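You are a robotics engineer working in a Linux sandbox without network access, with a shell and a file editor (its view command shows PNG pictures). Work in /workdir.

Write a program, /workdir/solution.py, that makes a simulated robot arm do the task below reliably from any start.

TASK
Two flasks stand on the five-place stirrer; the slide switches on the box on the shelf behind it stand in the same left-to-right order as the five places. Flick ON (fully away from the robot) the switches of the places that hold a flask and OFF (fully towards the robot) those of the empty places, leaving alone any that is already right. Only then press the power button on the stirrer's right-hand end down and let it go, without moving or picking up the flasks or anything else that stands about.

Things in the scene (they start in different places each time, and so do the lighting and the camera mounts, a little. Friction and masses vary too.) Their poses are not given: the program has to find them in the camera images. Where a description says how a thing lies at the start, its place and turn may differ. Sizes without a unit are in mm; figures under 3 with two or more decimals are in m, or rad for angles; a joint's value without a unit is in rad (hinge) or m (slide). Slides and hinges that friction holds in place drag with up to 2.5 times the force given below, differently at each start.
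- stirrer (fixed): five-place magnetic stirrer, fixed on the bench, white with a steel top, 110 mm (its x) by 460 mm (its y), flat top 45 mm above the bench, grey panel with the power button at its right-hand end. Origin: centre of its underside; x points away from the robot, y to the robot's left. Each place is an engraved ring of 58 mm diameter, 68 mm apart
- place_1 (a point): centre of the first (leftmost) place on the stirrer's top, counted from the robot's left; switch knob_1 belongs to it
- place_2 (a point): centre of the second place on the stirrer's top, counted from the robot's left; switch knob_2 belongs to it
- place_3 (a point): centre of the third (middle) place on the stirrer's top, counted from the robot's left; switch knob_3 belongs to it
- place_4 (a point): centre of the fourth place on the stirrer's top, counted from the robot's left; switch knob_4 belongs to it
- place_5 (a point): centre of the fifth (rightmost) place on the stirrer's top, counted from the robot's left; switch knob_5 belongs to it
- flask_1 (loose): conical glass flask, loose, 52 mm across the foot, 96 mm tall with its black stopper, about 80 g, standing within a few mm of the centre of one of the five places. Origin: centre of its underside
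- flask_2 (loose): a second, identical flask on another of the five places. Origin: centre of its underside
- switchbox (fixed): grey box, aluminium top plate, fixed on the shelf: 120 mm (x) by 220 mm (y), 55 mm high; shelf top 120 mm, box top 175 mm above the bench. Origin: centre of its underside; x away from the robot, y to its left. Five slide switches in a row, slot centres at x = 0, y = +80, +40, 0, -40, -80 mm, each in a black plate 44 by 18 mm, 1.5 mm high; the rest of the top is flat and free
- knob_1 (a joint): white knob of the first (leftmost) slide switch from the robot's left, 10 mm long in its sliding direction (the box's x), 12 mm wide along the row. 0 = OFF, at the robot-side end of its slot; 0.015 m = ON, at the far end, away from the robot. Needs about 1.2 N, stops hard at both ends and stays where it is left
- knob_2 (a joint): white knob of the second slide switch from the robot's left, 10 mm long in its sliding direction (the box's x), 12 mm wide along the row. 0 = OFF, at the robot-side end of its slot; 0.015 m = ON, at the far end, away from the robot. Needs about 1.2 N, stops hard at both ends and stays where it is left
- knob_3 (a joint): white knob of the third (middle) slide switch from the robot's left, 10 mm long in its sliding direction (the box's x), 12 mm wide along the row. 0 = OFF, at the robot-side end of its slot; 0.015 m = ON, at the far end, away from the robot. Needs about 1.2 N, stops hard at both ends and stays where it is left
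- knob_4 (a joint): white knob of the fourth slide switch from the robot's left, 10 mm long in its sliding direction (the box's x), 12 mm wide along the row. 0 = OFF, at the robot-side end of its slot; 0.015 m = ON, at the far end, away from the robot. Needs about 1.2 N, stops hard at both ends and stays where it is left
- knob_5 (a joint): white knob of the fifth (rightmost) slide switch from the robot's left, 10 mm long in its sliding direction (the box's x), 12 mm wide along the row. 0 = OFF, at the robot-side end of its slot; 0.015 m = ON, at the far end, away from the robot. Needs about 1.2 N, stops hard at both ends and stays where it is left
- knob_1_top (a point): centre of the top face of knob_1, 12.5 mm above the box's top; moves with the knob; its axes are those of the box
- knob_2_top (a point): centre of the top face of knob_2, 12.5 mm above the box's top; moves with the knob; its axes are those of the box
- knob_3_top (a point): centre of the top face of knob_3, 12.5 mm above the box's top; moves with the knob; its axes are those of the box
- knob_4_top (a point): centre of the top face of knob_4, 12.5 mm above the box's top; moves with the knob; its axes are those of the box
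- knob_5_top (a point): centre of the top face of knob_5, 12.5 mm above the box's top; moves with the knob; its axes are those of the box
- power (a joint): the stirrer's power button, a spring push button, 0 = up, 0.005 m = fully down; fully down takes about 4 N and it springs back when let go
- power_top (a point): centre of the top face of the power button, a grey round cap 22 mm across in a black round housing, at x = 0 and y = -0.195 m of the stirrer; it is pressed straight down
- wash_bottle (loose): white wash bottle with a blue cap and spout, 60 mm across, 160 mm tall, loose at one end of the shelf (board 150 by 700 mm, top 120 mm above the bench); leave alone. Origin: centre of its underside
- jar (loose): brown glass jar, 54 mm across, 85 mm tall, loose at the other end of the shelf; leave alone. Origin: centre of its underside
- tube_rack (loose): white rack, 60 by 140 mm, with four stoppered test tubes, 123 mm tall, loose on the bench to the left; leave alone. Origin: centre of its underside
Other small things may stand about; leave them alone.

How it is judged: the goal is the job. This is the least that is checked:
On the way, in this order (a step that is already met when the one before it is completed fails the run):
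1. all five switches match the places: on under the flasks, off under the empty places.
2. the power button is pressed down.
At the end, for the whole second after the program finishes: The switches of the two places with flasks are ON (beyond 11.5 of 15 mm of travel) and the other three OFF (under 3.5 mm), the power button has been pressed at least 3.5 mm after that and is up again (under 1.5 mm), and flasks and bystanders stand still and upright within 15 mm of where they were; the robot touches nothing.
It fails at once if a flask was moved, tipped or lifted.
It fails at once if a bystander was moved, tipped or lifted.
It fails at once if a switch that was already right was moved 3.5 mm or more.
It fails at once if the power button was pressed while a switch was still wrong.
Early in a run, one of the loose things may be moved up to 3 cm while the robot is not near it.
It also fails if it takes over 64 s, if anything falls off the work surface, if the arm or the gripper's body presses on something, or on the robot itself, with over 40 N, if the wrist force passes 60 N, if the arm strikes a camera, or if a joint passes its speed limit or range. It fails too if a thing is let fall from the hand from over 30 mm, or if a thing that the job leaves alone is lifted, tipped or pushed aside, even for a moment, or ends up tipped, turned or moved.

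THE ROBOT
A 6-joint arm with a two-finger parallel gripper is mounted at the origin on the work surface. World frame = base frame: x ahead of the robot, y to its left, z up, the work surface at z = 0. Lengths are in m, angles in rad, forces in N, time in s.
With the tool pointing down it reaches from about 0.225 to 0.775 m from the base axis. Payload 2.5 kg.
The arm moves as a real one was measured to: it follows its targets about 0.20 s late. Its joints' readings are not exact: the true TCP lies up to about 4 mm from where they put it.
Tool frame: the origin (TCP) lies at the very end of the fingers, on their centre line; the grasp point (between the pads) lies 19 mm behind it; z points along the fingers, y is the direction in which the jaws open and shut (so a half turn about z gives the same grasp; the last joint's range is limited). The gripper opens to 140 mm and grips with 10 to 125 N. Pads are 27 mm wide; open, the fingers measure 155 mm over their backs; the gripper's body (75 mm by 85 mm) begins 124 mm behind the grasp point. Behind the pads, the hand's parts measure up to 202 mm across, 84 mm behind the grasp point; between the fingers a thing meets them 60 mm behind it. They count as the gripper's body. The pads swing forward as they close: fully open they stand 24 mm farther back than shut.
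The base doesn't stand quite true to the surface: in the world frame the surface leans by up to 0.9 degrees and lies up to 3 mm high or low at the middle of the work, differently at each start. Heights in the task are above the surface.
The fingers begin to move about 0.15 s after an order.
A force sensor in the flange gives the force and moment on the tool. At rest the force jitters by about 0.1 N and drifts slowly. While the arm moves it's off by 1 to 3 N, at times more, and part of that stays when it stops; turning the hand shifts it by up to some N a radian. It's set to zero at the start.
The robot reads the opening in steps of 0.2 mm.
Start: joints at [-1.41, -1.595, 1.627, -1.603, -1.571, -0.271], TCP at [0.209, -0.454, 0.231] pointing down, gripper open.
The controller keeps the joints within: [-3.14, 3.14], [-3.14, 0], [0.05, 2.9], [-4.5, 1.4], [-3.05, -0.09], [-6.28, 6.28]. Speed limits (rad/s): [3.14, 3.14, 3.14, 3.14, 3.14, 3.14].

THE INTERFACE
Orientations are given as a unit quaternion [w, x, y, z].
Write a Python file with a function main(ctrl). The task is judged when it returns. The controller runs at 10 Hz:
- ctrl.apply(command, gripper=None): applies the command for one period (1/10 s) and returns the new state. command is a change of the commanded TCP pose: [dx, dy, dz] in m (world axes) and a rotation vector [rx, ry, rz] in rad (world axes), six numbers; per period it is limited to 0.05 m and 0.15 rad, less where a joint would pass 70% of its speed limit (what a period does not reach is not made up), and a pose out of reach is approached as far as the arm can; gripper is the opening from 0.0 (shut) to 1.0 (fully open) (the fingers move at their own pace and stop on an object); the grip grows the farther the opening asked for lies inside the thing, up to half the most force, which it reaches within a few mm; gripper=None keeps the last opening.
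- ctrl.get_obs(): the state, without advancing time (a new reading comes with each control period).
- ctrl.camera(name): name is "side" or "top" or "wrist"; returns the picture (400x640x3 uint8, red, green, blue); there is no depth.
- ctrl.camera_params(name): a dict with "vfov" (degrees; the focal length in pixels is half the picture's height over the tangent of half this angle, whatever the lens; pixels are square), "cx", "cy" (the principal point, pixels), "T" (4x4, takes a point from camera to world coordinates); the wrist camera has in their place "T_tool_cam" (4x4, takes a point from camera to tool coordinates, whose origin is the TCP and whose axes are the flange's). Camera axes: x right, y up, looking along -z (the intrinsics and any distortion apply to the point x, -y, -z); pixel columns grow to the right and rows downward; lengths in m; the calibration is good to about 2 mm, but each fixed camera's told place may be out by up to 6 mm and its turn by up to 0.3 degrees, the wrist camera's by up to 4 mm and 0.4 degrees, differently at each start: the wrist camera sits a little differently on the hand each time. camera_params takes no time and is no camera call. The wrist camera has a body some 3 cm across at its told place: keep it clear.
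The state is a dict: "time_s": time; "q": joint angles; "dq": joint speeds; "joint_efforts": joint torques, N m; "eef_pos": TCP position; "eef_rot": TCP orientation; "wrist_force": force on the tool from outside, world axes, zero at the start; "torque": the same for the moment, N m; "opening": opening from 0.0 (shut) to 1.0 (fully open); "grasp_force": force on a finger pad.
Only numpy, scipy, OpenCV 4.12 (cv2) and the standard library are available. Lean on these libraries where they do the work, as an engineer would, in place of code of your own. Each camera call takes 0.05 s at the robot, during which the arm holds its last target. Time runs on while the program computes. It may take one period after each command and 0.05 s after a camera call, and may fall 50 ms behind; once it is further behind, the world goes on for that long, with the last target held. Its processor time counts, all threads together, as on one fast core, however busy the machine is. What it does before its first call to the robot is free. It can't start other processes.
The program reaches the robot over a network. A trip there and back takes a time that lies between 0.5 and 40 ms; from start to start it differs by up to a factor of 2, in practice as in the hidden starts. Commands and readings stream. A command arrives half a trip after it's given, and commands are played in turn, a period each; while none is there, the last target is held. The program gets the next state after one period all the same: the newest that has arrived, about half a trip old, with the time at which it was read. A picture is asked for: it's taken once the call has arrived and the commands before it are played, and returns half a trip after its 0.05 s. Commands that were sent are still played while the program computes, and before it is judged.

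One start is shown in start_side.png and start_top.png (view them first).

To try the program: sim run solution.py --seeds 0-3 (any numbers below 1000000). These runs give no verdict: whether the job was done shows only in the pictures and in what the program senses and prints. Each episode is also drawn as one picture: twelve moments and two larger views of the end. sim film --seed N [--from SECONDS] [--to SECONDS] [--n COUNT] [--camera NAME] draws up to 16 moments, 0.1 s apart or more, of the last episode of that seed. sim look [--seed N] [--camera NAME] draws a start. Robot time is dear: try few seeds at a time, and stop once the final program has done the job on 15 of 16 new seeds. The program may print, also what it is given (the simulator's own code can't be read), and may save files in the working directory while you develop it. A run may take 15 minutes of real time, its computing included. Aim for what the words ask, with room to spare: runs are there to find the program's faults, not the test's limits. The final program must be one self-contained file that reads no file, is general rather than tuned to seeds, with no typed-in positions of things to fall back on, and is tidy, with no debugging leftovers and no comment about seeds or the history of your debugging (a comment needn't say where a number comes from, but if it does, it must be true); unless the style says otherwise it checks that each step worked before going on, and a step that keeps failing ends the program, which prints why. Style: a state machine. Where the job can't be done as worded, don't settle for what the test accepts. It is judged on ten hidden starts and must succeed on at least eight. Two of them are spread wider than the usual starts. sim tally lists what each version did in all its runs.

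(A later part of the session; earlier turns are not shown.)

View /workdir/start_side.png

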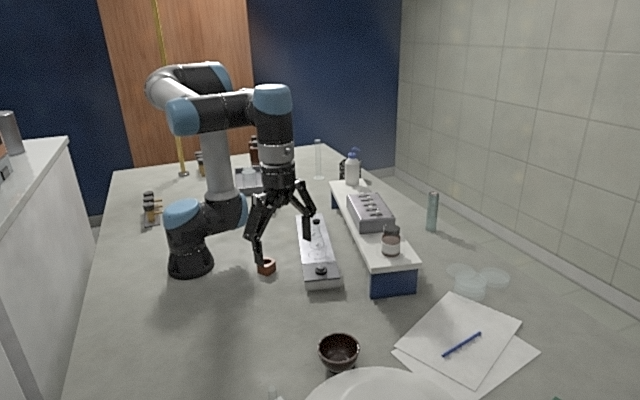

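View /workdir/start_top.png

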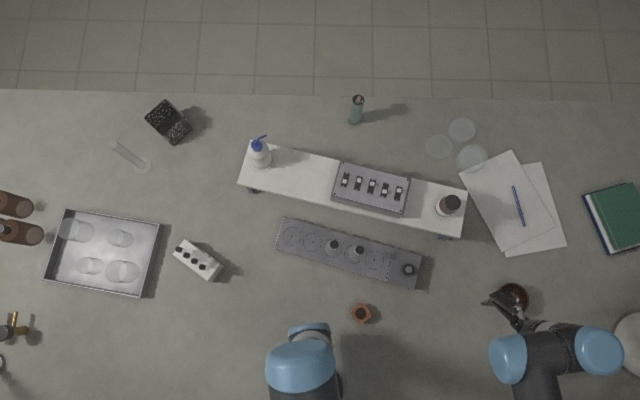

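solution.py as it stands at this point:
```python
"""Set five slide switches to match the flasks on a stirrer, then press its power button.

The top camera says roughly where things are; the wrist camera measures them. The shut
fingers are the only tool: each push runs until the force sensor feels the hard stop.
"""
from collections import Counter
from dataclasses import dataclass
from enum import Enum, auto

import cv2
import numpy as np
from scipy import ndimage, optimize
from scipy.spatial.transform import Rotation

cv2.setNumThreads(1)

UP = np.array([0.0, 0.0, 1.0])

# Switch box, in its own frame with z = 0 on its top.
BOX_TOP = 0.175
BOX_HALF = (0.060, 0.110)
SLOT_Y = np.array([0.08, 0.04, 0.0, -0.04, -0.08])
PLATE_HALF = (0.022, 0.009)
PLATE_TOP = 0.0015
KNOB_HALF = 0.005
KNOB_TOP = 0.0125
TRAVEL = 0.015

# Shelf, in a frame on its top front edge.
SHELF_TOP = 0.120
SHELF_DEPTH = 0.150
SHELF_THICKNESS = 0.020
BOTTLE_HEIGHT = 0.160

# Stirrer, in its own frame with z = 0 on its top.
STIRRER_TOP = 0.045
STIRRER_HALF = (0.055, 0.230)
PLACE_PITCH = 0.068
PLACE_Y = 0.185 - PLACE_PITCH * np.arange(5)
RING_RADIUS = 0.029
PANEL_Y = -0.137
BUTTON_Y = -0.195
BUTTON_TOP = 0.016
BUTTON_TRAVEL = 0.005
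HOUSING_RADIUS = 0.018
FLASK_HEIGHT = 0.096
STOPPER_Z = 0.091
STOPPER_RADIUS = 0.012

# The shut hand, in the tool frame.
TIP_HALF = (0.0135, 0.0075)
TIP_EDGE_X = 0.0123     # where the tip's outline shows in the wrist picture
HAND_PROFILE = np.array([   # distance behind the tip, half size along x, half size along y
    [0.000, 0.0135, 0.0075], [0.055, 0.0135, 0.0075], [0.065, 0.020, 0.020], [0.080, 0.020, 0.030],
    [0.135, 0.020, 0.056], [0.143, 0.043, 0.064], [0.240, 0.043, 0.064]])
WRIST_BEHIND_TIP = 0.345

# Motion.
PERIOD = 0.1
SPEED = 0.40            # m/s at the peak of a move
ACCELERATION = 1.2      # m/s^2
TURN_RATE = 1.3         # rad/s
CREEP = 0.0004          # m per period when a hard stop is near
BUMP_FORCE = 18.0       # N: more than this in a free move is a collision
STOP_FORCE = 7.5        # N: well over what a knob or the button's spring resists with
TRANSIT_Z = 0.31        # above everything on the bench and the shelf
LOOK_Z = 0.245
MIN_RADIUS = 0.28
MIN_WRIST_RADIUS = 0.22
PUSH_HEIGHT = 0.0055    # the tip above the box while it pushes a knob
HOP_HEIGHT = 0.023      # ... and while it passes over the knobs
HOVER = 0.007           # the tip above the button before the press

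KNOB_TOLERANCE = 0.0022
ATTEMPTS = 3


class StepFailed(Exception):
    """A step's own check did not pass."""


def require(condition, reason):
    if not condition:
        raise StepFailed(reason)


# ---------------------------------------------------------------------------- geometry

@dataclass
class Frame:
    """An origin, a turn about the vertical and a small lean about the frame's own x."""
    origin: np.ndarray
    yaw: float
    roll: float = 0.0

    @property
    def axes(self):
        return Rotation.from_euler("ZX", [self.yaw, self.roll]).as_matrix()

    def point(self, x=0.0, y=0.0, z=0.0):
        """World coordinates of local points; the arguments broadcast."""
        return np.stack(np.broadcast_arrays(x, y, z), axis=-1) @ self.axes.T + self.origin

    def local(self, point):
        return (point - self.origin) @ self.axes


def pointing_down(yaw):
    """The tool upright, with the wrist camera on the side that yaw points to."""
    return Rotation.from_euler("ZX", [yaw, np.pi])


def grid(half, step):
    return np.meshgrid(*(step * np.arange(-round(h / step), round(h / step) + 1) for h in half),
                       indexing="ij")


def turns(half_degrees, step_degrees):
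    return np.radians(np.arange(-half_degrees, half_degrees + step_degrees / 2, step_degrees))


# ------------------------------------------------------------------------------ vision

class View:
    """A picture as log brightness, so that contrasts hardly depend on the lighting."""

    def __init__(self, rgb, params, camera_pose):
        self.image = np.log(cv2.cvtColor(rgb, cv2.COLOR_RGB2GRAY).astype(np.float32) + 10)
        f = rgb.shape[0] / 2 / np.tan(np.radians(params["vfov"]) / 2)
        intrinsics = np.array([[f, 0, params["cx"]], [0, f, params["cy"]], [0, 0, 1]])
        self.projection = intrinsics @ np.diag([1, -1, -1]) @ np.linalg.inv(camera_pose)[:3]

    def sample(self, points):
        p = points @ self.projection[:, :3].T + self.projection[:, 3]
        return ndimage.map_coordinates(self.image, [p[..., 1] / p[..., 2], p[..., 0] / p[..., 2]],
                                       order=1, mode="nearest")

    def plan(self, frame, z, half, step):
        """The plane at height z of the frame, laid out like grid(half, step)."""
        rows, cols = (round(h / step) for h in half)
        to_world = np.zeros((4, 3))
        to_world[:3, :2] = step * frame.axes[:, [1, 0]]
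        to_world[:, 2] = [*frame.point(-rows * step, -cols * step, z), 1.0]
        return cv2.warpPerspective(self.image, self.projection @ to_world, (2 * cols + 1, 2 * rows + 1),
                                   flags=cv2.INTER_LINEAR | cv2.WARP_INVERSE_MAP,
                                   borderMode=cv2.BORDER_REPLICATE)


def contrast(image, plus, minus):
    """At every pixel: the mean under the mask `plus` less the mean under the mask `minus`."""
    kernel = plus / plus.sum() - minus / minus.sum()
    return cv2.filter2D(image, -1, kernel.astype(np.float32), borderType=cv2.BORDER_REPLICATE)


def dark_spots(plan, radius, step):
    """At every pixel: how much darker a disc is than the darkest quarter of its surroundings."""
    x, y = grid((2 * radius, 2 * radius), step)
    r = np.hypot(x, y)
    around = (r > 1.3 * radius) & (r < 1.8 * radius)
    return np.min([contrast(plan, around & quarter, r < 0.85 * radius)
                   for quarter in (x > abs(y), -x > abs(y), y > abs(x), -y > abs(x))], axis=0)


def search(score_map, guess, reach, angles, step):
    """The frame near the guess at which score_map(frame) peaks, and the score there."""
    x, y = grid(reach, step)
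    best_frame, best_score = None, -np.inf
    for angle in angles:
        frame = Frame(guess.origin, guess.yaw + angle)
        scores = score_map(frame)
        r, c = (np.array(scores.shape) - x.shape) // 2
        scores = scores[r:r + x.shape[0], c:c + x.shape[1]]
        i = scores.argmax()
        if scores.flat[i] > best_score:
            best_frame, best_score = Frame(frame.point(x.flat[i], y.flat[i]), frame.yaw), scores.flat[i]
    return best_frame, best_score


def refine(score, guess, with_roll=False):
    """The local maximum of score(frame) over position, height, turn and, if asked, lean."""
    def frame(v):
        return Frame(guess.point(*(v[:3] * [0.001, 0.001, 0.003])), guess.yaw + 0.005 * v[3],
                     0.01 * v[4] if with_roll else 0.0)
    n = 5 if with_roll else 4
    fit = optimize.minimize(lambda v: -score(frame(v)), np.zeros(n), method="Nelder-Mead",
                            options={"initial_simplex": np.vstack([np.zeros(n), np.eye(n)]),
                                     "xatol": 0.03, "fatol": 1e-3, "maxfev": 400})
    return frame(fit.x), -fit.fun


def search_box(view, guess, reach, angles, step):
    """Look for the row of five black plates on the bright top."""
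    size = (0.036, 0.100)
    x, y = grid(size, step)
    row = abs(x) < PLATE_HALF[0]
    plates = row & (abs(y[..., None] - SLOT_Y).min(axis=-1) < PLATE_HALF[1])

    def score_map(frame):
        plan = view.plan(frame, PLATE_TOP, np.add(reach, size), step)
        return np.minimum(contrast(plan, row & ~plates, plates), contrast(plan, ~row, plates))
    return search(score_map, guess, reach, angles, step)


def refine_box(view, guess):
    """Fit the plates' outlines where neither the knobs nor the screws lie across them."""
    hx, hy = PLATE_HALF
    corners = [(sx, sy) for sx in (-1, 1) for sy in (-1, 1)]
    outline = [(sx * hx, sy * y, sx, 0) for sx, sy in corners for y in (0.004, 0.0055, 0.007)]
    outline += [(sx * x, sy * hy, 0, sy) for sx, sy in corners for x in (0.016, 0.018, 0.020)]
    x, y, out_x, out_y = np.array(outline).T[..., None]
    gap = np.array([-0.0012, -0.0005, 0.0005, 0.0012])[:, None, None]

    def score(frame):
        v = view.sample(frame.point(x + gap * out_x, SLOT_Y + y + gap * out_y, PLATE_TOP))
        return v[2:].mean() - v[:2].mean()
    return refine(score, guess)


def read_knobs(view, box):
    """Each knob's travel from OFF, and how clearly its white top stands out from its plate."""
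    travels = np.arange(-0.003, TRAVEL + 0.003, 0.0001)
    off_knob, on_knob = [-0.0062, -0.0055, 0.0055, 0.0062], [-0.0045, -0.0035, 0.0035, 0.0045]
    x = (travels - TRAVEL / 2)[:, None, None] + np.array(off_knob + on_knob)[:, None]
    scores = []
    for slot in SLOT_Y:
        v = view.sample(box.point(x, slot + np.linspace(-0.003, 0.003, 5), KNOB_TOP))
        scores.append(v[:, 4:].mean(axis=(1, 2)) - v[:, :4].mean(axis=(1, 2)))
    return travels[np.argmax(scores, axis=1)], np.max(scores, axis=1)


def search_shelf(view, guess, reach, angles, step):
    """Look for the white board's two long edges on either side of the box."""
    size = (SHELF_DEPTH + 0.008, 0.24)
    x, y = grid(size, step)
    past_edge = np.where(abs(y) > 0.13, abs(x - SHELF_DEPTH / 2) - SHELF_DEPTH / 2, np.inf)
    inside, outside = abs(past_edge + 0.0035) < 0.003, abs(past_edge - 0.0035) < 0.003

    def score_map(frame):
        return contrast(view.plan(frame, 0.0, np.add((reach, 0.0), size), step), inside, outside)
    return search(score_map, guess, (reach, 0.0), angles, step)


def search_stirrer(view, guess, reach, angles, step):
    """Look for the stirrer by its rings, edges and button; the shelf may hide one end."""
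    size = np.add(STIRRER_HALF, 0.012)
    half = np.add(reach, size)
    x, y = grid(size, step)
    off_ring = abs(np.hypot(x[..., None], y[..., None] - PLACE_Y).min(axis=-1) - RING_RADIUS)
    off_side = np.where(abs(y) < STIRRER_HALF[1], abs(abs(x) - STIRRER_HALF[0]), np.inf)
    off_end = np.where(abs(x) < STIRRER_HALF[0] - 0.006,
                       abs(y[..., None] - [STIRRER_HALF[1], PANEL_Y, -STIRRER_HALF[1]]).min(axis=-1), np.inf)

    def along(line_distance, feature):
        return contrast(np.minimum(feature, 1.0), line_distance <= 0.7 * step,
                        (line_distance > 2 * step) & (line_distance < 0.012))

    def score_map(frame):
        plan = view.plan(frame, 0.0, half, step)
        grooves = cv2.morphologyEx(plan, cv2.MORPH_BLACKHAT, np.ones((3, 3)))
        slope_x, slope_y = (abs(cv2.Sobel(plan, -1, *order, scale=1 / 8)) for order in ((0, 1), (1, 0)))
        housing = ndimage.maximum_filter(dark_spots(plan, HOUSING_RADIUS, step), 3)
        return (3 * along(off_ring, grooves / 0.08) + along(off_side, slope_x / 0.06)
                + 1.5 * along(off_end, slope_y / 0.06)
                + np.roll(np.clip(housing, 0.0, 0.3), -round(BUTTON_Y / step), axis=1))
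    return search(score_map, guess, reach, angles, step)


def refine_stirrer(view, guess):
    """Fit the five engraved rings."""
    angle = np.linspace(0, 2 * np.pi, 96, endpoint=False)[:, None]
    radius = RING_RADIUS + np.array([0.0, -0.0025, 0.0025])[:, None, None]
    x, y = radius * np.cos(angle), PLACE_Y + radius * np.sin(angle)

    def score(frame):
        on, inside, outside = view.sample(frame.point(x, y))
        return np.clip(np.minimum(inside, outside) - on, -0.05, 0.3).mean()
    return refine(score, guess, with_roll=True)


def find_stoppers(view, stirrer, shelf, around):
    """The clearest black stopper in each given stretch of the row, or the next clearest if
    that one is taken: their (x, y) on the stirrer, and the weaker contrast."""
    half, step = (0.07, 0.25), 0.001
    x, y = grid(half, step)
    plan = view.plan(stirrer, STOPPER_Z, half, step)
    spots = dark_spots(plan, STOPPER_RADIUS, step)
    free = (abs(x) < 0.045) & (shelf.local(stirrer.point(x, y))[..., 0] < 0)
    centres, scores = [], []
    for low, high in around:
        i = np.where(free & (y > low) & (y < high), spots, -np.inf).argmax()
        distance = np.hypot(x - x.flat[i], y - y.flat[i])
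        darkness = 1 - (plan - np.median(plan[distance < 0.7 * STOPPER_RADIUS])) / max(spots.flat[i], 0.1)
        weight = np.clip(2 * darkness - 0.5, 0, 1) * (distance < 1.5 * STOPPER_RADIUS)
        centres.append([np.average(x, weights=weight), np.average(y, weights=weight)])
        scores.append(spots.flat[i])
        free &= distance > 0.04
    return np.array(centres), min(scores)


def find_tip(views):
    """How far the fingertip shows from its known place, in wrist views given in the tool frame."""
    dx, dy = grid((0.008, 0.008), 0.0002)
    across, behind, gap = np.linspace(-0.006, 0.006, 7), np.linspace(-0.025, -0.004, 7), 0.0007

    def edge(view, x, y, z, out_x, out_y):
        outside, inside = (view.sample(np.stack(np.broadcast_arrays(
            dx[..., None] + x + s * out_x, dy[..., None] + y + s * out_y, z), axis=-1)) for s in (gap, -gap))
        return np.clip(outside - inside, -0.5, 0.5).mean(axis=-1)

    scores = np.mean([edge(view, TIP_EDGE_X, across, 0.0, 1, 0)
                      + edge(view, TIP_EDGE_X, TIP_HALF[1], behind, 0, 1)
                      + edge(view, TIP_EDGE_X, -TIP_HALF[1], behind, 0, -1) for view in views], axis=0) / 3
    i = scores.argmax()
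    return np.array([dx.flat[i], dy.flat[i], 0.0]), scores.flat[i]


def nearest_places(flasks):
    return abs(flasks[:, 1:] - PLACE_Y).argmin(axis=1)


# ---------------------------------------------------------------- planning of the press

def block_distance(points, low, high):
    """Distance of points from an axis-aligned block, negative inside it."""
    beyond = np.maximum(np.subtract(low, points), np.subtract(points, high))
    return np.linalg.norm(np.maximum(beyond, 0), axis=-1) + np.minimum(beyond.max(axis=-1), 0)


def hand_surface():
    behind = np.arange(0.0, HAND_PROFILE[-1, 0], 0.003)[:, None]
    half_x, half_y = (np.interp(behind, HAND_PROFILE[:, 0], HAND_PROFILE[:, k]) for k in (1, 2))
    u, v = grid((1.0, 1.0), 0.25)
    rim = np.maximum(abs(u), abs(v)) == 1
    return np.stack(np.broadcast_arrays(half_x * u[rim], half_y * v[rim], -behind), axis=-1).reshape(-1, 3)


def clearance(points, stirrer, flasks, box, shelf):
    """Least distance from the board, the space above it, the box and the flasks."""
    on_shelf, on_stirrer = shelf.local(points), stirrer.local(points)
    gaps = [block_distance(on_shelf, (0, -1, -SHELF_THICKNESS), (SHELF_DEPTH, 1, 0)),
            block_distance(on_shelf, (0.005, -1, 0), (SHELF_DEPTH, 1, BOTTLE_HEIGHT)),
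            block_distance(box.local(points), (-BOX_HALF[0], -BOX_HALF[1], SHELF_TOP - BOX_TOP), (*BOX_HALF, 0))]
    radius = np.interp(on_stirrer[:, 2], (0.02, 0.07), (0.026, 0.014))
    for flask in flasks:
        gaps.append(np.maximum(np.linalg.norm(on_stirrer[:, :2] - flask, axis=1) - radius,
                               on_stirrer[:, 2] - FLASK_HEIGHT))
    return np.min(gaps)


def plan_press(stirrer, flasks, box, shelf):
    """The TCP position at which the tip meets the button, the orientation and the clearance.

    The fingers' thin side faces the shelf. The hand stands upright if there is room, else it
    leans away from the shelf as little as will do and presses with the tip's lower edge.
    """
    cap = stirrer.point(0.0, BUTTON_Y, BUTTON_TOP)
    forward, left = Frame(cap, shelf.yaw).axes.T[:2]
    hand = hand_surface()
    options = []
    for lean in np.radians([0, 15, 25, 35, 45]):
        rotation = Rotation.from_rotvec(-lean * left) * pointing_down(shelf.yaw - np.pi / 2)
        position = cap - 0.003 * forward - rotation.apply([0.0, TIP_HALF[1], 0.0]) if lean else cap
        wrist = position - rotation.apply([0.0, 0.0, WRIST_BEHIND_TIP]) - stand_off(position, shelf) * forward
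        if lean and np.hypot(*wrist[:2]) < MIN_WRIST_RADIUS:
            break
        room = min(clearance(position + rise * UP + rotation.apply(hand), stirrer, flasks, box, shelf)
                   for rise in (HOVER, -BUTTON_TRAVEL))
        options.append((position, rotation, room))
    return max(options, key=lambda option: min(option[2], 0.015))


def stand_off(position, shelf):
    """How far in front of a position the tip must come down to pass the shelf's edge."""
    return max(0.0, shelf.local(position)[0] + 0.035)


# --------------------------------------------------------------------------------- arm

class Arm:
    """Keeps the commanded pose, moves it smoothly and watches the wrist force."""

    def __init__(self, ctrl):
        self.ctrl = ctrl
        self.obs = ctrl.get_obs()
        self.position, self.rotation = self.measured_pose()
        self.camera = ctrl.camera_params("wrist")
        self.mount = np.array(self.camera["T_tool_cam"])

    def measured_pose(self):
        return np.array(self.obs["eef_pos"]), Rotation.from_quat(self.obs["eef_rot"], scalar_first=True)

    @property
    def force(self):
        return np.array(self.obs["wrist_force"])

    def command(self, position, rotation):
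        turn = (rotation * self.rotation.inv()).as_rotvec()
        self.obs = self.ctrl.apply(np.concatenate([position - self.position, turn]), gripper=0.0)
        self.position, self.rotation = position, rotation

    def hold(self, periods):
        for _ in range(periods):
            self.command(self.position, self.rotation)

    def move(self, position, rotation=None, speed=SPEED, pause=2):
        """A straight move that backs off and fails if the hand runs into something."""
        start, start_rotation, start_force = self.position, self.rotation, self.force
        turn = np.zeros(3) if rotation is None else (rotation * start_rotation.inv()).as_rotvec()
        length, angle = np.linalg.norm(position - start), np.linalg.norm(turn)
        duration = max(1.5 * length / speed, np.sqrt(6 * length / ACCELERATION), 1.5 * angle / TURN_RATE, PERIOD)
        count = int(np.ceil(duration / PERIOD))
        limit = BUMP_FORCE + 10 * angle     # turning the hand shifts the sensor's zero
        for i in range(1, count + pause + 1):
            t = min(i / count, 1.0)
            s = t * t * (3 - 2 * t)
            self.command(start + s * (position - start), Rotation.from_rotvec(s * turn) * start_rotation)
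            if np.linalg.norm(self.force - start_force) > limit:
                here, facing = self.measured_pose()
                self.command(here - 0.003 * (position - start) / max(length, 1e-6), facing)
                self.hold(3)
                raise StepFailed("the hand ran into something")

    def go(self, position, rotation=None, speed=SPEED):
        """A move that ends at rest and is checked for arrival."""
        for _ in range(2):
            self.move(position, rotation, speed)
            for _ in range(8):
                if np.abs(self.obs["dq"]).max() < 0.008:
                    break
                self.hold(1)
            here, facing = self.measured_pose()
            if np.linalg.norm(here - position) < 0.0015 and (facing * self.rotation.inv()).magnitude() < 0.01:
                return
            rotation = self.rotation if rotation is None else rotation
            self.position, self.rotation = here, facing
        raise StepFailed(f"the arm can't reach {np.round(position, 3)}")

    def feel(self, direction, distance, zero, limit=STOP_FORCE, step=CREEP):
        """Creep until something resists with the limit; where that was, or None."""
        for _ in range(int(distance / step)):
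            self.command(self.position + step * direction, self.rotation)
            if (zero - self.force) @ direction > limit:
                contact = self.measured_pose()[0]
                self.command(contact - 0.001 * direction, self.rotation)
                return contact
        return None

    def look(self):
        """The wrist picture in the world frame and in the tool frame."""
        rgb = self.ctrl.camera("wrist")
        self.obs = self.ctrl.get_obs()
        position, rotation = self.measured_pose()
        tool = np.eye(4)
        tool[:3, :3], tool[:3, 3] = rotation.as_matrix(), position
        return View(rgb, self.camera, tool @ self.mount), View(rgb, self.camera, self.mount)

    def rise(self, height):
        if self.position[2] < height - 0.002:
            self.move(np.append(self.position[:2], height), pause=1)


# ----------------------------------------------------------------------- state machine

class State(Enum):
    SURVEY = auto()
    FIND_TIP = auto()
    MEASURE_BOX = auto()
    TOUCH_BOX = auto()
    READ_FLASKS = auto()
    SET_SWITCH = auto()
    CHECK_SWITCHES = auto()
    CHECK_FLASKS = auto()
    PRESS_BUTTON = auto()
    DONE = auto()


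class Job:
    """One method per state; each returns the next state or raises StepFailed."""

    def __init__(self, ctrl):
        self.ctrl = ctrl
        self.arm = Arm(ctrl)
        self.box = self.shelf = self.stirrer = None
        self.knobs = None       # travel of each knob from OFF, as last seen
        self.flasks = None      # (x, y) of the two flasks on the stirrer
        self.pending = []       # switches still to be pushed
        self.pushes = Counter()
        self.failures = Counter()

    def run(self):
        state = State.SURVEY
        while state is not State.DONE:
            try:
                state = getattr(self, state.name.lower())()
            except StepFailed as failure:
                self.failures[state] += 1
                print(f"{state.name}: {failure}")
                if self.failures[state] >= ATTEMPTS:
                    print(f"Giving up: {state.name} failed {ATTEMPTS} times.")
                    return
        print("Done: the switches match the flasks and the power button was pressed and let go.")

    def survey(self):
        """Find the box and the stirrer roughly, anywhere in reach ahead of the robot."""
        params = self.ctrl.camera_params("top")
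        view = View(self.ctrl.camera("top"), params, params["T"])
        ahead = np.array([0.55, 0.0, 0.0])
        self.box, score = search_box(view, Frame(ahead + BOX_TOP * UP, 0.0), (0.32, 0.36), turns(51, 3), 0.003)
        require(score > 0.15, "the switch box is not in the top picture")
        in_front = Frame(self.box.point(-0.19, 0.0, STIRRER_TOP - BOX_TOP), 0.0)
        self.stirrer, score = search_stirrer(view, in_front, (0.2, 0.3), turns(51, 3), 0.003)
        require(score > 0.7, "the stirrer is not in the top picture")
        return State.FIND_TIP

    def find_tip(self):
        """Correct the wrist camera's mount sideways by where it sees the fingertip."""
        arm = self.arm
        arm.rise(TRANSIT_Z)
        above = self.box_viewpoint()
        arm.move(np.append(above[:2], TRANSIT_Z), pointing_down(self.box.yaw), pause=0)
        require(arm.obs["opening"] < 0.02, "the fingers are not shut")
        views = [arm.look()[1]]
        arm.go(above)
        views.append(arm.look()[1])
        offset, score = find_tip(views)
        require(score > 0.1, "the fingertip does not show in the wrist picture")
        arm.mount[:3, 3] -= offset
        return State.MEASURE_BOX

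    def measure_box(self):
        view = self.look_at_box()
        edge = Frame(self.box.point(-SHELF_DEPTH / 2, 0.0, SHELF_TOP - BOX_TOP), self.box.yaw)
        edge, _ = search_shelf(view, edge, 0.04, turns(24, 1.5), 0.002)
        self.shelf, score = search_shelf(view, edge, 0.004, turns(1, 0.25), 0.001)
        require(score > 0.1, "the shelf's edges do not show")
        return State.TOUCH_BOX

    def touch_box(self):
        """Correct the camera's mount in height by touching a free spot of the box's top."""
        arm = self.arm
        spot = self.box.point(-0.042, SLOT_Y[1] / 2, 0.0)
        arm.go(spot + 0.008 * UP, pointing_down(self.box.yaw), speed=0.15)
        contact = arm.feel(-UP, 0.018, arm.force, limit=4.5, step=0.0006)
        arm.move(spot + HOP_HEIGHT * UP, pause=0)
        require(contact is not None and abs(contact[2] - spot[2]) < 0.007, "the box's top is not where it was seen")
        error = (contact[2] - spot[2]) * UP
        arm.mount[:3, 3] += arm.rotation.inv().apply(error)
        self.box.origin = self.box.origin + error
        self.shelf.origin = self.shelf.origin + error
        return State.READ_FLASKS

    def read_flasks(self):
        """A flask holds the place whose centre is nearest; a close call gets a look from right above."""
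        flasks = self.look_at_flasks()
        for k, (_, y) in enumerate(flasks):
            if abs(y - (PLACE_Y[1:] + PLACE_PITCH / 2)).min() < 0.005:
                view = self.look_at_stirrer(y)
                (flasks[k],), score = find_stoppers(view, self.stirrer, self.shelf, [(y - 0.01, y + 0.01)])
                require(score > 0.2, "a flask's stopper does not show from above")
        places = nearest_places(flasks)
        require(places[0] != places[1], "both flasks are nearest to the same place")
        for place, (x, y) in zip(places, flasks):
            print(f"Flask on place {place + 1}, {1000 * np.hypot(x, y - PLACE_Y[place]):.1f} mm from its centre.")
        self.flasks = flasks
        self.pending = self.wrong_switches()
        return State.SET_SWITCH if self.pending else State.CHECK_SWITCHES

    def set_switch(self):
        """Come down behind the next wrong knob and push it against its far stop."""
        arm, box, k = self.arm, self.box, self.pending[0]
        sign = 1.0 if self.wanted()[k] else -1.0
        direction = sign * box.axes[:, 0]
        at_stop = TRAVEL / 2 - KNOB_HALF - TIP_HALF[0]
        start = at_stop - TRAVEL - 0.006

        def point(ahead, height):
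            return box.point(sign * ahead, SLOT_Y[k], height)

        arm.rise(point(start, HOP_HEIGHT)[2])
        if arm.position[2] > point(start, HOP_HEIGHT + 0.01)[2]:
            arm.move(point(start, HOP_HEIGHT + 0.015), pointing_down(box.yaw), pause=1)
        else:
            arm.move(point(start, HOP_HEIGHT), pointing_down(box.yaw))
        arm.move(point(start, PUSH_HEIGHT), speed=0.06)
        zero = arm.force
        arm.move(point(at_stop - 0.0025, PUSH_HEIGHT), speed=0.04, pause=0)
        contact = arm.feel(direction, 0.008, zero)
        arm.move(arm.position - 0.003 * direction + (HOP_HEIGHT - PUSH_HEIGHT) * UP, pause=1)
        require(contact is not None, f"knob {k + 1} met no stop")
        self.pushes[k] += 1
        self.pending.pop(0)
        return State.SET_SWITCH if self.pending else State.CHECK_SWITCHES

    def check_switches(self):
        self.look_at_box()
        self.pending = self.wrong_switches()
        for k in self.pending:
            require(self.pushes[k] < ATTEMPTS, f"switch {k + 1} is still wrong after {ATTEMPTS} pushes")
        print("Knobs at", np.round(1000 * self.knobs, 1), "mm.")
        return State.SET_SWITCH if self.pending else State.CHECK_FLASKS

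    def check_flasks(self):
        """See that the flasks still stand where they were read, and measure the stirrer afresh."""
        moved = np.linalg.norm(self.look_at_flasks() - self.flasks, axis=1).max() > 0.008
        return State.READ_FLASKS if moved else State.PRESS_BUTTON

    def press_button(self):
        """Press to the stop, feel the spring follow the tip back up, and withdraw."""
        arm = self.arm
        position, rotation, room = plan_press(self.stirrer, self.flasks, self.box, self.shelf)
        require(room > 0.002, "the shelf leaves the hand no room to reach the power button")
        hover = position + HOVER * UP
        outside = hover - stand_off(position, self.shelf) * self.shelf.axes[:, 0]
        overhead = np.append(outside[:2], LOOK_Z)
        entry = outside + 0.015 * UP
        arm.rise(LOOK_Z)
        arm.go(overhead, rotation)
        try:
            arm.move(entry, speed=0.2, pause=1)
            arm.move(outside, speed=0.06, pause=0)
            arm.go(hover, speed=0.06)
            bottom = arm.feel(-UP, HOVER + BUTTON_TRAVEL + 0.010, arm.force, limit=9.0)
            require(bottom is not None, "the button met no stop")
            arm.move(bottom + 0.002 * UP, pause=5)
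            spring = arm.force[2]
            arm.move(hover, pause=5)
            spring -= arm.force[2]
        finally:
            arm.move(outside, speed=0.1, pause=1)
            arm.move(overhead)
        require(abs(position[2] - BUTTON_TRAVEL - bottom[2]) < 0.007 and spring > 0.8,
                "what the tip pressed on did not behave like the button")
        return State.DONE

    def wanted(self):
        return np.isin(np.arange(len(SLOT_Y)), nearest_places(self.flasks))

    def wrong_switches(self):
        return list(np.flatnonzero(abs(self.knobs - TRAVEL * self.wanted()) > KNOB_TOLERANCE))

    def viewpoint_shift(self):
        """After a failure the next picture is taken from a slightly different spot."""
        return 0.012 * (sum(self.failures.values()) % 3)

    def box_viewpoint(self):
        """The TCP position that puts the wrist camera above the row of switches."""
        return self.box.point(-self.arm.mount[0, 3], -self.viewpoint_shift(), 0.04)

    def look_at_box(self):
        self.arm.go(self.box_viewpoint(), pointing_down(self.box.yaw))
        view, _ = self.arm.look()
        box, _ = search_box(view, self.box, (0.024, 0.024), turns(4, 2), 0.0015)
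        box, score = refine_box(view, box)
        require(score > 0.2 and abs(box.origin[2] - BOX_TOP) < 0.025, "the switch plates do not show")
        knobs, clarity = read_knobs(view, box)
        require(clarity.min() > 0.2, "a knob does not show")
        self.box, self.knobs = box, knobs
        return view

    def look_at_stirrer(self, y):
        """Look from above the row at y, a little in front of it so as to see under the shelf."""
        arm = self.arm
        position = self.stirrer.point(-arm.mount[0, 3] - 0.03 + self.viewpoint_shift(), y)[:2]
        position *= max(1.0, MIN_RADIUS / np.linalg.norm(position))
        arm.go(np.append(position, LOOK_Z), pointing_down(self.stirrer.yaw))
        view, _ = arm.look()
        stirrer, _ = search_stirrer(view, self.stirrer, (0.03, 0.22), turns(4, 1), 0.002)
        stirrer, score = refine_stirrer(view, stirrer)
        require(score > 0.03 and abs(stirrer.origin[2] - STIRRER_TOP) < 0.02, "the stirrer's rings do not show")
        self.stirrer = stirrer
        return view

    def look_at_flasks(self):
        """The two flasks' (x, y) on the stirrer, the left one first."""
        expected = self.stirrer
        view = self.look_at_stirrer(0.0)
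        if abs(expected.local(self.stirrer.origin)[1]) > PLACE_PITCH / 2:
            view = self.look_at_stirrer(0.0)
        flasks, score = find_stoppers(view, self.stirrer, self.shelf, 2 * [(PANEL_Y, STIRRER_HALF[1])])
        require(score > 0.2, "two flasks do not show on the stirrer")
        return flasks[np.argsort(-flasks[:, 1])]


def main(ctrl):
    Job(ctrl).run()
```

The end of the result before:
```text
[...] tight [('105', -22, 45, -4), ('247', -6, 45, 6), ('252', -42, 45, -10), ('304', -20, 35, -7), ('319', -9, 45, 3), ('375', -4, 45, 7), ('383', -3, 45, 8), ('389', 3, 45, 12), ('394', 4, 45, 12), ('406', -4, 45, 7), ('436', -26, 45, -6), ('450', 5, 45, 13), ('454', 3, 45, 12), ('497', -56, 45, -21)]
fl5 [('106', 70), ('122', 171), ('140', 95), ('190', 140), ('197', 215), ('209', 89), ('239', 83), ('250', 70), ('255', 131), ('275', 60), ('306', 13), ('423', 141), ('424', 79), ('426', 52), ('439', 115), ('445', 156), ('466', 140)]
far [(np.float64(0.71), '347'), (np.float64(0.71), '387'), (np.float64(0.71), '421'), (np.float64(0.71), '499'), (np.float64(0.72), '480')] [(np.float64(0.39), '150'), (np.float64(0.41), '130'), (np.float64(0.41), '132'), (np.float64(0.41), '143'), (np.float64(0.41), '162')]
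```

```bash
cd /workdir; python3 - <<'E'
s=open('solution.py').read()
s=s.replace('''than the darkest quarter of its surroundings."""''','''than the darker half of its surroundings."""''')
s=s.replace('''    return np.min([contrast(plan, around & quarter, r < 0.85 * radius)
                   for quarter in (x > abs(y), -x > abs(y), y > abs(x), -y > abs(x))], axis=0)''','''    quarters = [contrast(plan, around & quarter, r < 0.85 * radius)
                for quarter in (x > abs(y), -x > abs(y), y > abs(x), -y > abs(x))]
    return np.sort(quarters, axis=0)[:2].mean(axis=0)''')
s=s.replace("self.look_at_stirrer(0.0)","self.look_at_stirrer(OVERVIEW_Y)")
s=s.replace("LOOK_Z = 0.245\n","LOOK_Z = 0.245\nOVERVIEW_Y = -0.04      # seen from here, no stopper overlaps the button's black housing\n")
open('solution.py','w').write(s)
E
cat > dbg_tail.py <<'E'

import pickle
def main(ctrl):
    np.set_printoptions(precision=4,suppress=True,linewidth=200)
    G=globals();job=Job(ctrl);pics=[]
    def wrap(name,fmt):
        f=G[name]
        def g(*a,**k):
            r=f(*a,**k);print('   ',name,fmt(r,a));return r
        G[name]=g
    wrap('find_tip',lambda r,a:r);wrap('refine_box',lambda r,a:(r[0].origin,round(r[1],2)))
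    wrap('refine_stirrer',lambda r,a:(r[0].origin,round(np.degrees(r[0].roll),2),round(r[1],3)))
    fs=find_stoppers
    wrap('find_stoppers',lambda r,a:(r[0].ravel()*1e3,r[1],fs(*a[:3],3*[(PANEL_Y,.23)])[1]))
    wrap('read_knobs',lambda r,a:r)
    wrap('plan_press',lambda r,a:(a[3].local(r[0]),np.degrees(np.arccos(min(1,-r[1].as_matrix()[2,2]))),r[2],r[0]))
    for st in State:
        n=st.name.lower()
        if hasattr(job,n):
            def mk(f,n):
                def g():
                    print('%.1f'%job.arm.obs['time_s'],n);return f()
                return g
            setattr(job,n,mk(getattr(job,n),n))
    arm=job.arm;feel=arm.feel;cmd=arm.command;L=[]
    def c(p,r):
        cmd(p,r);L.append((arm.obs['time_s'],*arm.obs['eef_pos'],*arm.force))
    arm.command=c
    def f(d,dist,zero,**k):
        p0=arm.position;n=len(L);r=feel(d,dist,zero,**k)
        print('    feel',None if r is None else round((r-p0)@d*1e3,1),np.round([(zero-l[4:])@d for l in L[n-4:]],1), r, arm.obs['q'].round(2));return r
    arm.feel=f
    job.run()
    print('end %.1f'%arm.obs['time_s'],np.round([l[6] for l in L[-45:]],1))
E
cat solution.py dbg_tail.py > dbg.py; sim run dbg.py --seeds 2;sim run dbg.py --seeds 106;sim run dbg.py --seeds 247
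```

```text
seed 2: ran (42.02 s, 1.94 s of it while the program computed)
  peaks (forces smoothed over 0.04 s; joint_speed as a share of its limit): {'wrist_N': 17.8, 'joint_speed': 0.39}
  printed:
    0.0 survey
    0.0 find_tip
        find_tip (array([-0.0024,  0.0006,  0.    ]), np.float32(0.33209535))
    5.3 measure_box
        refine_box (array([ 0.6758, -0.1382,  0.1743]), np.float64(0.67))
        read_knobs (array([0.0007, 0.0145, 0.0147, 0.0006, 0.0146]), array([0.9724, 0.9643, 1.0226, 1.1656, 1.1509], dtype=float32))
    5.9 touch_box
        feel 6.1 [-0.4 -0.2 -0.3  0.   0.  -0.   0.  -0.1 -0.3 -0.2 -0.   0.1 -0.1 -0.1 -0.  -0.1  6.3 11.4] [ 0.6459 -0.1026  0.1762] [-0.36 -1.21  1.31 -1.68 -1.57  0.06]
    9.1 read_flasks
        refine_stirrer (array([ 0.4971, -0.0787,  0.0471]), np.float64(0.25), np.float64(0.132))
        find_stoppers (array([  7.8369,  79.8498,  10.6731, -39.8344]), np.float32(0.91988957), np.float32(0.20673405))
        refine_stirrer (array([ 0.4971, -0.078 ,  0.0475]), np.float64(0.47), np.float64(0.129))
        find_stoppers (array([ 8.0838, 79.01  ]), np.float32(0.89894354), np.float32(0.418204))
    Flask on place 3, 31.1 mm from its centre.
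    Flask on place 4, 23.4 mm from its centre.
    12.6 set_switch
        feel 2.7 [ 0.2  2.2  2.   1.4  1.7  2.   1.6  1.8  1.7  1.6  1.7  1.7  3.3  6.   8.8 11.6] [ 0.7022 -0.1063  0.1817] [-0.34 -1.07  1.09 -1.6  -1.57  0.09]
    17.7 set_switch
        feel 2.9 [ 0.2  0.1  3.2  2.6  2.6  3.   2.7  2.8  2.5  2.6  2.5  2.6  2.7  4.6  7.8 10.9] [ 0.6497 -0.1703  0.1818] [-0.46 -1.16  1.24 -1.64 -1.57 -0.03]
    21.6 set_switch
        feel 2.7 [ 0.3  2.   2.   1.6  1.8  1.4  1.8  1.9  1.8  1.8  1.6  2.   3.5  6.5  9.3 12.2] [ 0.6526 -0.2155  0.1818] [-0.52 -1.13  1.18 -1.63 -1.57 -0.09]
    25.4 check_switches
        refine_box (array([ 0.676 , -0.1383,  0.1761]), np.float64(0.67))
        read_knobs (array([ 0.0006, -0.0006,  0.0148,  0.0148,  0.0001]), array([0.908 , 0.8709, 0.991 , 1.2367, 1.0798], dtype=float32))
    Knobs at [ 0.6 -0.6 14.8 14.8  0.1] mm.
    26.8 check_flasks
        refine_stirrer (array([ 0.497 , -0.0787,  0.0473]), np.float64(0.18), np.float64(0.136))
        find_stoppers (array([  7.8653,  79.7315,  10.7479, -39.984 ]), np.float32(0.91086686), np.float32(0.21393335))
    28.6 press_button
        plan_press (array([-0.0136, -0.1719, -0.0553]), np.float64(24.999999999999975), np.float64(0.016843458853003583), array([ 0.5484, -0.2689,  0.0659]))
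        feel 10.1 [-0.1  0.4  0.   0.   0.1  0.   0.3  0.2 -0.  -0.2  0.   0.2  0.1  0.1  0.   0.4  0.2  0.   1.3  1.3  1.5  2.   2.3  2.4  2.7  2.8  2.9  3.3  3.5  3.7  3.8  6.4 11.  15.3] [ 0.5486 -0.269   0.0627] [-0.8  -1.45  2.13 -2.65 -1.37  1.11]
    Done: the switches match the flasks and the power button was pressed and let go.
    end 40.7 [ 2.   2.4  2.7  2.8  3.2  3.2  3.3  3.7  3.9  4.1  4.2  6.8 11.4 15.7  9.2  4.2  4.1  3.7  3.5  3.3  3.2  2.7  1.4  0.3  0.4  0.5  0.5  0.3  0.3  0.4  0.   0.9  0.4  0.1 -0.5 -0.5 -0.4 -0.6  0.4
     -0.6 -0.   0.8  1.2  1.1  0.6]
seed 2 drawn, picture: /workdir/pics/film_7_2.png
1 run
seed 106: ran (33.07 s, 2.38 s of it while the program computed)
  peaks (forces smoothed over 0.04 s; joint_speed as a share of its limit): {'wrist_N': 14.64, 'joint_speed': 0.35}
  printed:
    0.0 survey
    0.0 find_tip
        find_tip (array([0.0006, 0.    , 0.    ]), np.float32(0.29381308))
    5.6 measure_box
        refine_box (array([ 0.606 , -0.046 ,  0.1777]), np.float64(0.58))
        read_knobs (array([0.0008, 0.014 , 0.014 , 0.0007, 0.0146]), array([0.5311, 0.6308, 0.7443, 0.803 , 0.811 ], dtype=float32))
    6.0 touch_box
        feel 8.5 [-0.4 -0.1 -0.1  0.  -0.  -0.1 -0.3 -0.2 -0.3 -0.1 -0.2 -0.2  0.3  0.  -0.2 -0.4 -0.  -0.  -0.2 -0.   8.6 14.7] [ 0.5651 -0.0239  0.1772] [-0.28 -1.42  1.58 -1.73 -1.57 -0.23]
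    9.6 read_flasks
        refine_stirrer (array([ 0.4583, -0.0989,  0.0468]), np.float64(0.43), np.float64(0.123))
        find_stoppers (array([   1.9456,  150.6837,    6.4309, -118.9441]), np.float32(0.5603928), np.float32(0.16987565))
        refine_stirrer (array([ 0.4586, -0.0974,  0.0454]), np.float64(0.79), np.float64(0.14))
        find_stoppers (array([  2.0801, 149.6699]), np.float32(0.7402291), np.float32(0.123606615))
    Flask on place 2, 32.7 mm from its centre.
    Flask on place 5, 32.6 mm from its centre.
    13.4 set_switch
        feel 3.2 [-0.1 -0.5  2.4  2.3  2.7  2.2  2.6  2.6  2.9  2.7  2.7  2.9  2.8  2.8  5.   8.1 10.7] [ 0.6163 -0.0465  0.1826] [-0.29 -1.3   1.42 -1.69 -1.57 -0.24]
    18.5 check_switches
        refine_box (array([ 0.6059, -0.046 ,  0.1773]), np.float64(0.55))
        read_knobs (array([ 0.0007,  0.0141, -0.0002,  0.0008,  0.0147]), array([0.5516, 0.6323, 0.6566, 0.7627, 0.844 ], dtype=float32))
    Knobs at [ 0.7 14.1 -0.2  0.8 14.7] mm.
    19.8 check_flasks
        refine_stirrer (array([ 0.4583, -0.0988,  0.0469]), np.float64(0.34), np.float64(0.119))
        find_stoppers (array([   1.9368,  150.559 ,    6.4367, -119.1557]), np.float32(0.54643565), np.float32(0.17214535))
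    21.5 press_button
        plan_press (array([-0.0613, -0.2511, -0.0585]), np.float64(15.000000000000018), np.float64(0.03682017790471734), array([ 0.4793, -0.2931,  0.0636]))
        feel 9.1 [ 0.2 -0.1 -0.1  0.   0.   0.1  0.  -0.1  0.   0.1  0.4 -0.   0.4  0.8  0.3  1.7  2.   2.   2.2  2.3  2.2  2.6  2.8  2.9  3.2  3.5  3.9  4.1  4.3  9.4 13.9] [ 0.4794 -0.2932  0.0615] [-0.92 -1.48  2.04 -2.29 -1.36  0.67]
    Done: the switches match the flasks and the power button was pressed and let go.
    end 31.7 [ 1.2  0.7  2.1  2.4  2.4  2.7  2.8  2.7  3.1  3.3  3.4  3.6  3.9  4.3  4.5  4.7  9.8 14.4  6.6  3.9  3.8  3.6  3.1  3.4  3.1  2.5  0.7  0.4  0.4  0.6  0.5  0.6  0.5  0.4 -0.4 -0.9 -0.6 -1.  -0.6
      1.   0.7  1.6  1.4  0.7  1.1]
seed 106 drawn, picture: /workdir/pics/film_8_106.png
1 run
seed 247: ran (43.19 s, 1.99 s of it while the program computed)
  peaks (forces smoothed over 0.04 s; joint_speed as a share of its limit): {'wrist_N': 16.36, 'joint_speed': 0.47}
  printed:
    0.0 survey
    0.0 find_tip
        find_tip (array([0.0028, 0.0006, 0.    ]), np.float32(0.28117582))
    5.9 measure_box
        refine_box (array([0.6835, 0.0789, 0.1787]), np.float64(0.79))
        read_knobs (array([ 0.0005,  0.0152,  0.0144, -0.0004,  0.0142]), array([1.0991, 0.9683, 1.0601, 0.8498, 1.0132], dtype=float32))
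    6.5 touch_box
        feel 7.9 [-0.4 -0.2 -0.1  0.   0.1  0.1 -0.2 -0.2  0.3  0.1  0.3 -0.  -0.3  0.2 -0.1 -0.   0.1  0.2  0.1  7.3 11.6] [0.6486 0.1097 0.1788] [-0.04 -1.2   1.3  -1.67 -1.57  0.24]
    10.0 read_flasks
        refine_stirrer (array([0.4641, 0.1051, 0.0518]), np.float64(0.13), np.float64(0.148))
        find_stoppers (array([-11.5866, 119.2952,  -0.5442, 184.5076]), np.float32(0.8223389), np.float32(0.113581985))
    Flask on place 1, 0.7 mm from its centre.
    Flask on place 2, 11.8 mm from its centre.
    11.9 set_switch
        feel 2.6 [ 0.3  2.3  2.2  2.1  2.4  2.6  2.3  2.1  2.4  2.4  2.1  2.3  4.2  6.9  9.8 12.1] [0.6949 0.1588 0.1843] [ 0.04 -1.06  1.07 -1.58 -1.57  0.31]
    16.9 set_switch
        feel 3.5 [ 0.2  0.1  1.8  1.9  2.   1.6  1.7  1.7  2.   2.   1.6  2.1  1.9  1.9  3.   5.8  8.7 10.8] [0.6931 0.0762 0.1844] [-0.08 -1.1   1.14 -1.61 -1.57  0.19]
    21.0 set_switch
        feel 4.0 [ 0.3 -0.1  2.4  2.   2.1  2.   2.1  2.   2.   2.2  2.   2.1  2.   2.3  2.2  2.1  5.5  8.7 10.7] [ 0.6707 -0.0007  0.1844] [-0.2  -1.17  1.24 -1.64 -1.57  0.08]
    25.2 check_switches
        refine_box (array([0.6834, 0.0791, 0.1788]), np.float64(0.77))
        read_knobs (array([ 0.015 ,  0.0142,  0.0003, -0.0001, -0.0001]), array([1.0649, 0.989 , 1.0359, 0.9064, 0.965 ], dtype=float32))
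    Knobs at [15.  14.2  0.3 -0.1 -0.1] mm.
    26.6 check_flasks
        refine_stirrer (array([0.464 , 0.105 , 0.0518]), np.float64(0.14), np.float64(0.141))
        find_stoppers (array([-11.5931, 119.2489,  -0.6152, 183.9985]), np.float32(0.8370479), np.float32(0.1251791))
    28.4 press_button
        plan_press (array([ 0.0056, -0.1586, -0.0511]), np.float64(44.999999999999964), np.float64(0.005584725388634958), array([ 0.5774, -0.0559,  0.0726]))
        feel 10.6 [-0.3  0.1 -0.2  0.   0.  -0.  -0.1 -0.1  0.1  0.1  0.   0.2  0.3  0.4  0.5  0.5  0.4  0.7  0.4  1.7  2.1  2.   2.1  2.   2.2  2.6  3.   3.1  3.2  3.8  3.9  3.9  5.5  9.3 12.3] [ 0.5776 -0.0559  0.0691] [-0.37 -1.44  2.5  -3.42 -1.51  1.51]
    Done: the switches match the flasks and the power button was pressed and let go.
    end 41.9 [ 1.9  2.3  2.7  2.8  2.8  3.5  3.5  3.6  5.2  8.9 12.   5.4  3.6  2.8  2.9  2.7  2.7  2.6  2.   0.9 -0.2  0.  -0.4 -0.7 -0.6 -0.4 -0.3 -0.4 -0.3 -1.  -0.4 -0.5 -0.6 -0.6 -0.9 -1.5 -1.3 -1.3 -0.4
     -0.2 -0.6 -0.   0.2  0.7 -0.2]
seed 247 drawn, picture: /workdir/pics/film_9_247.png
1 run
```

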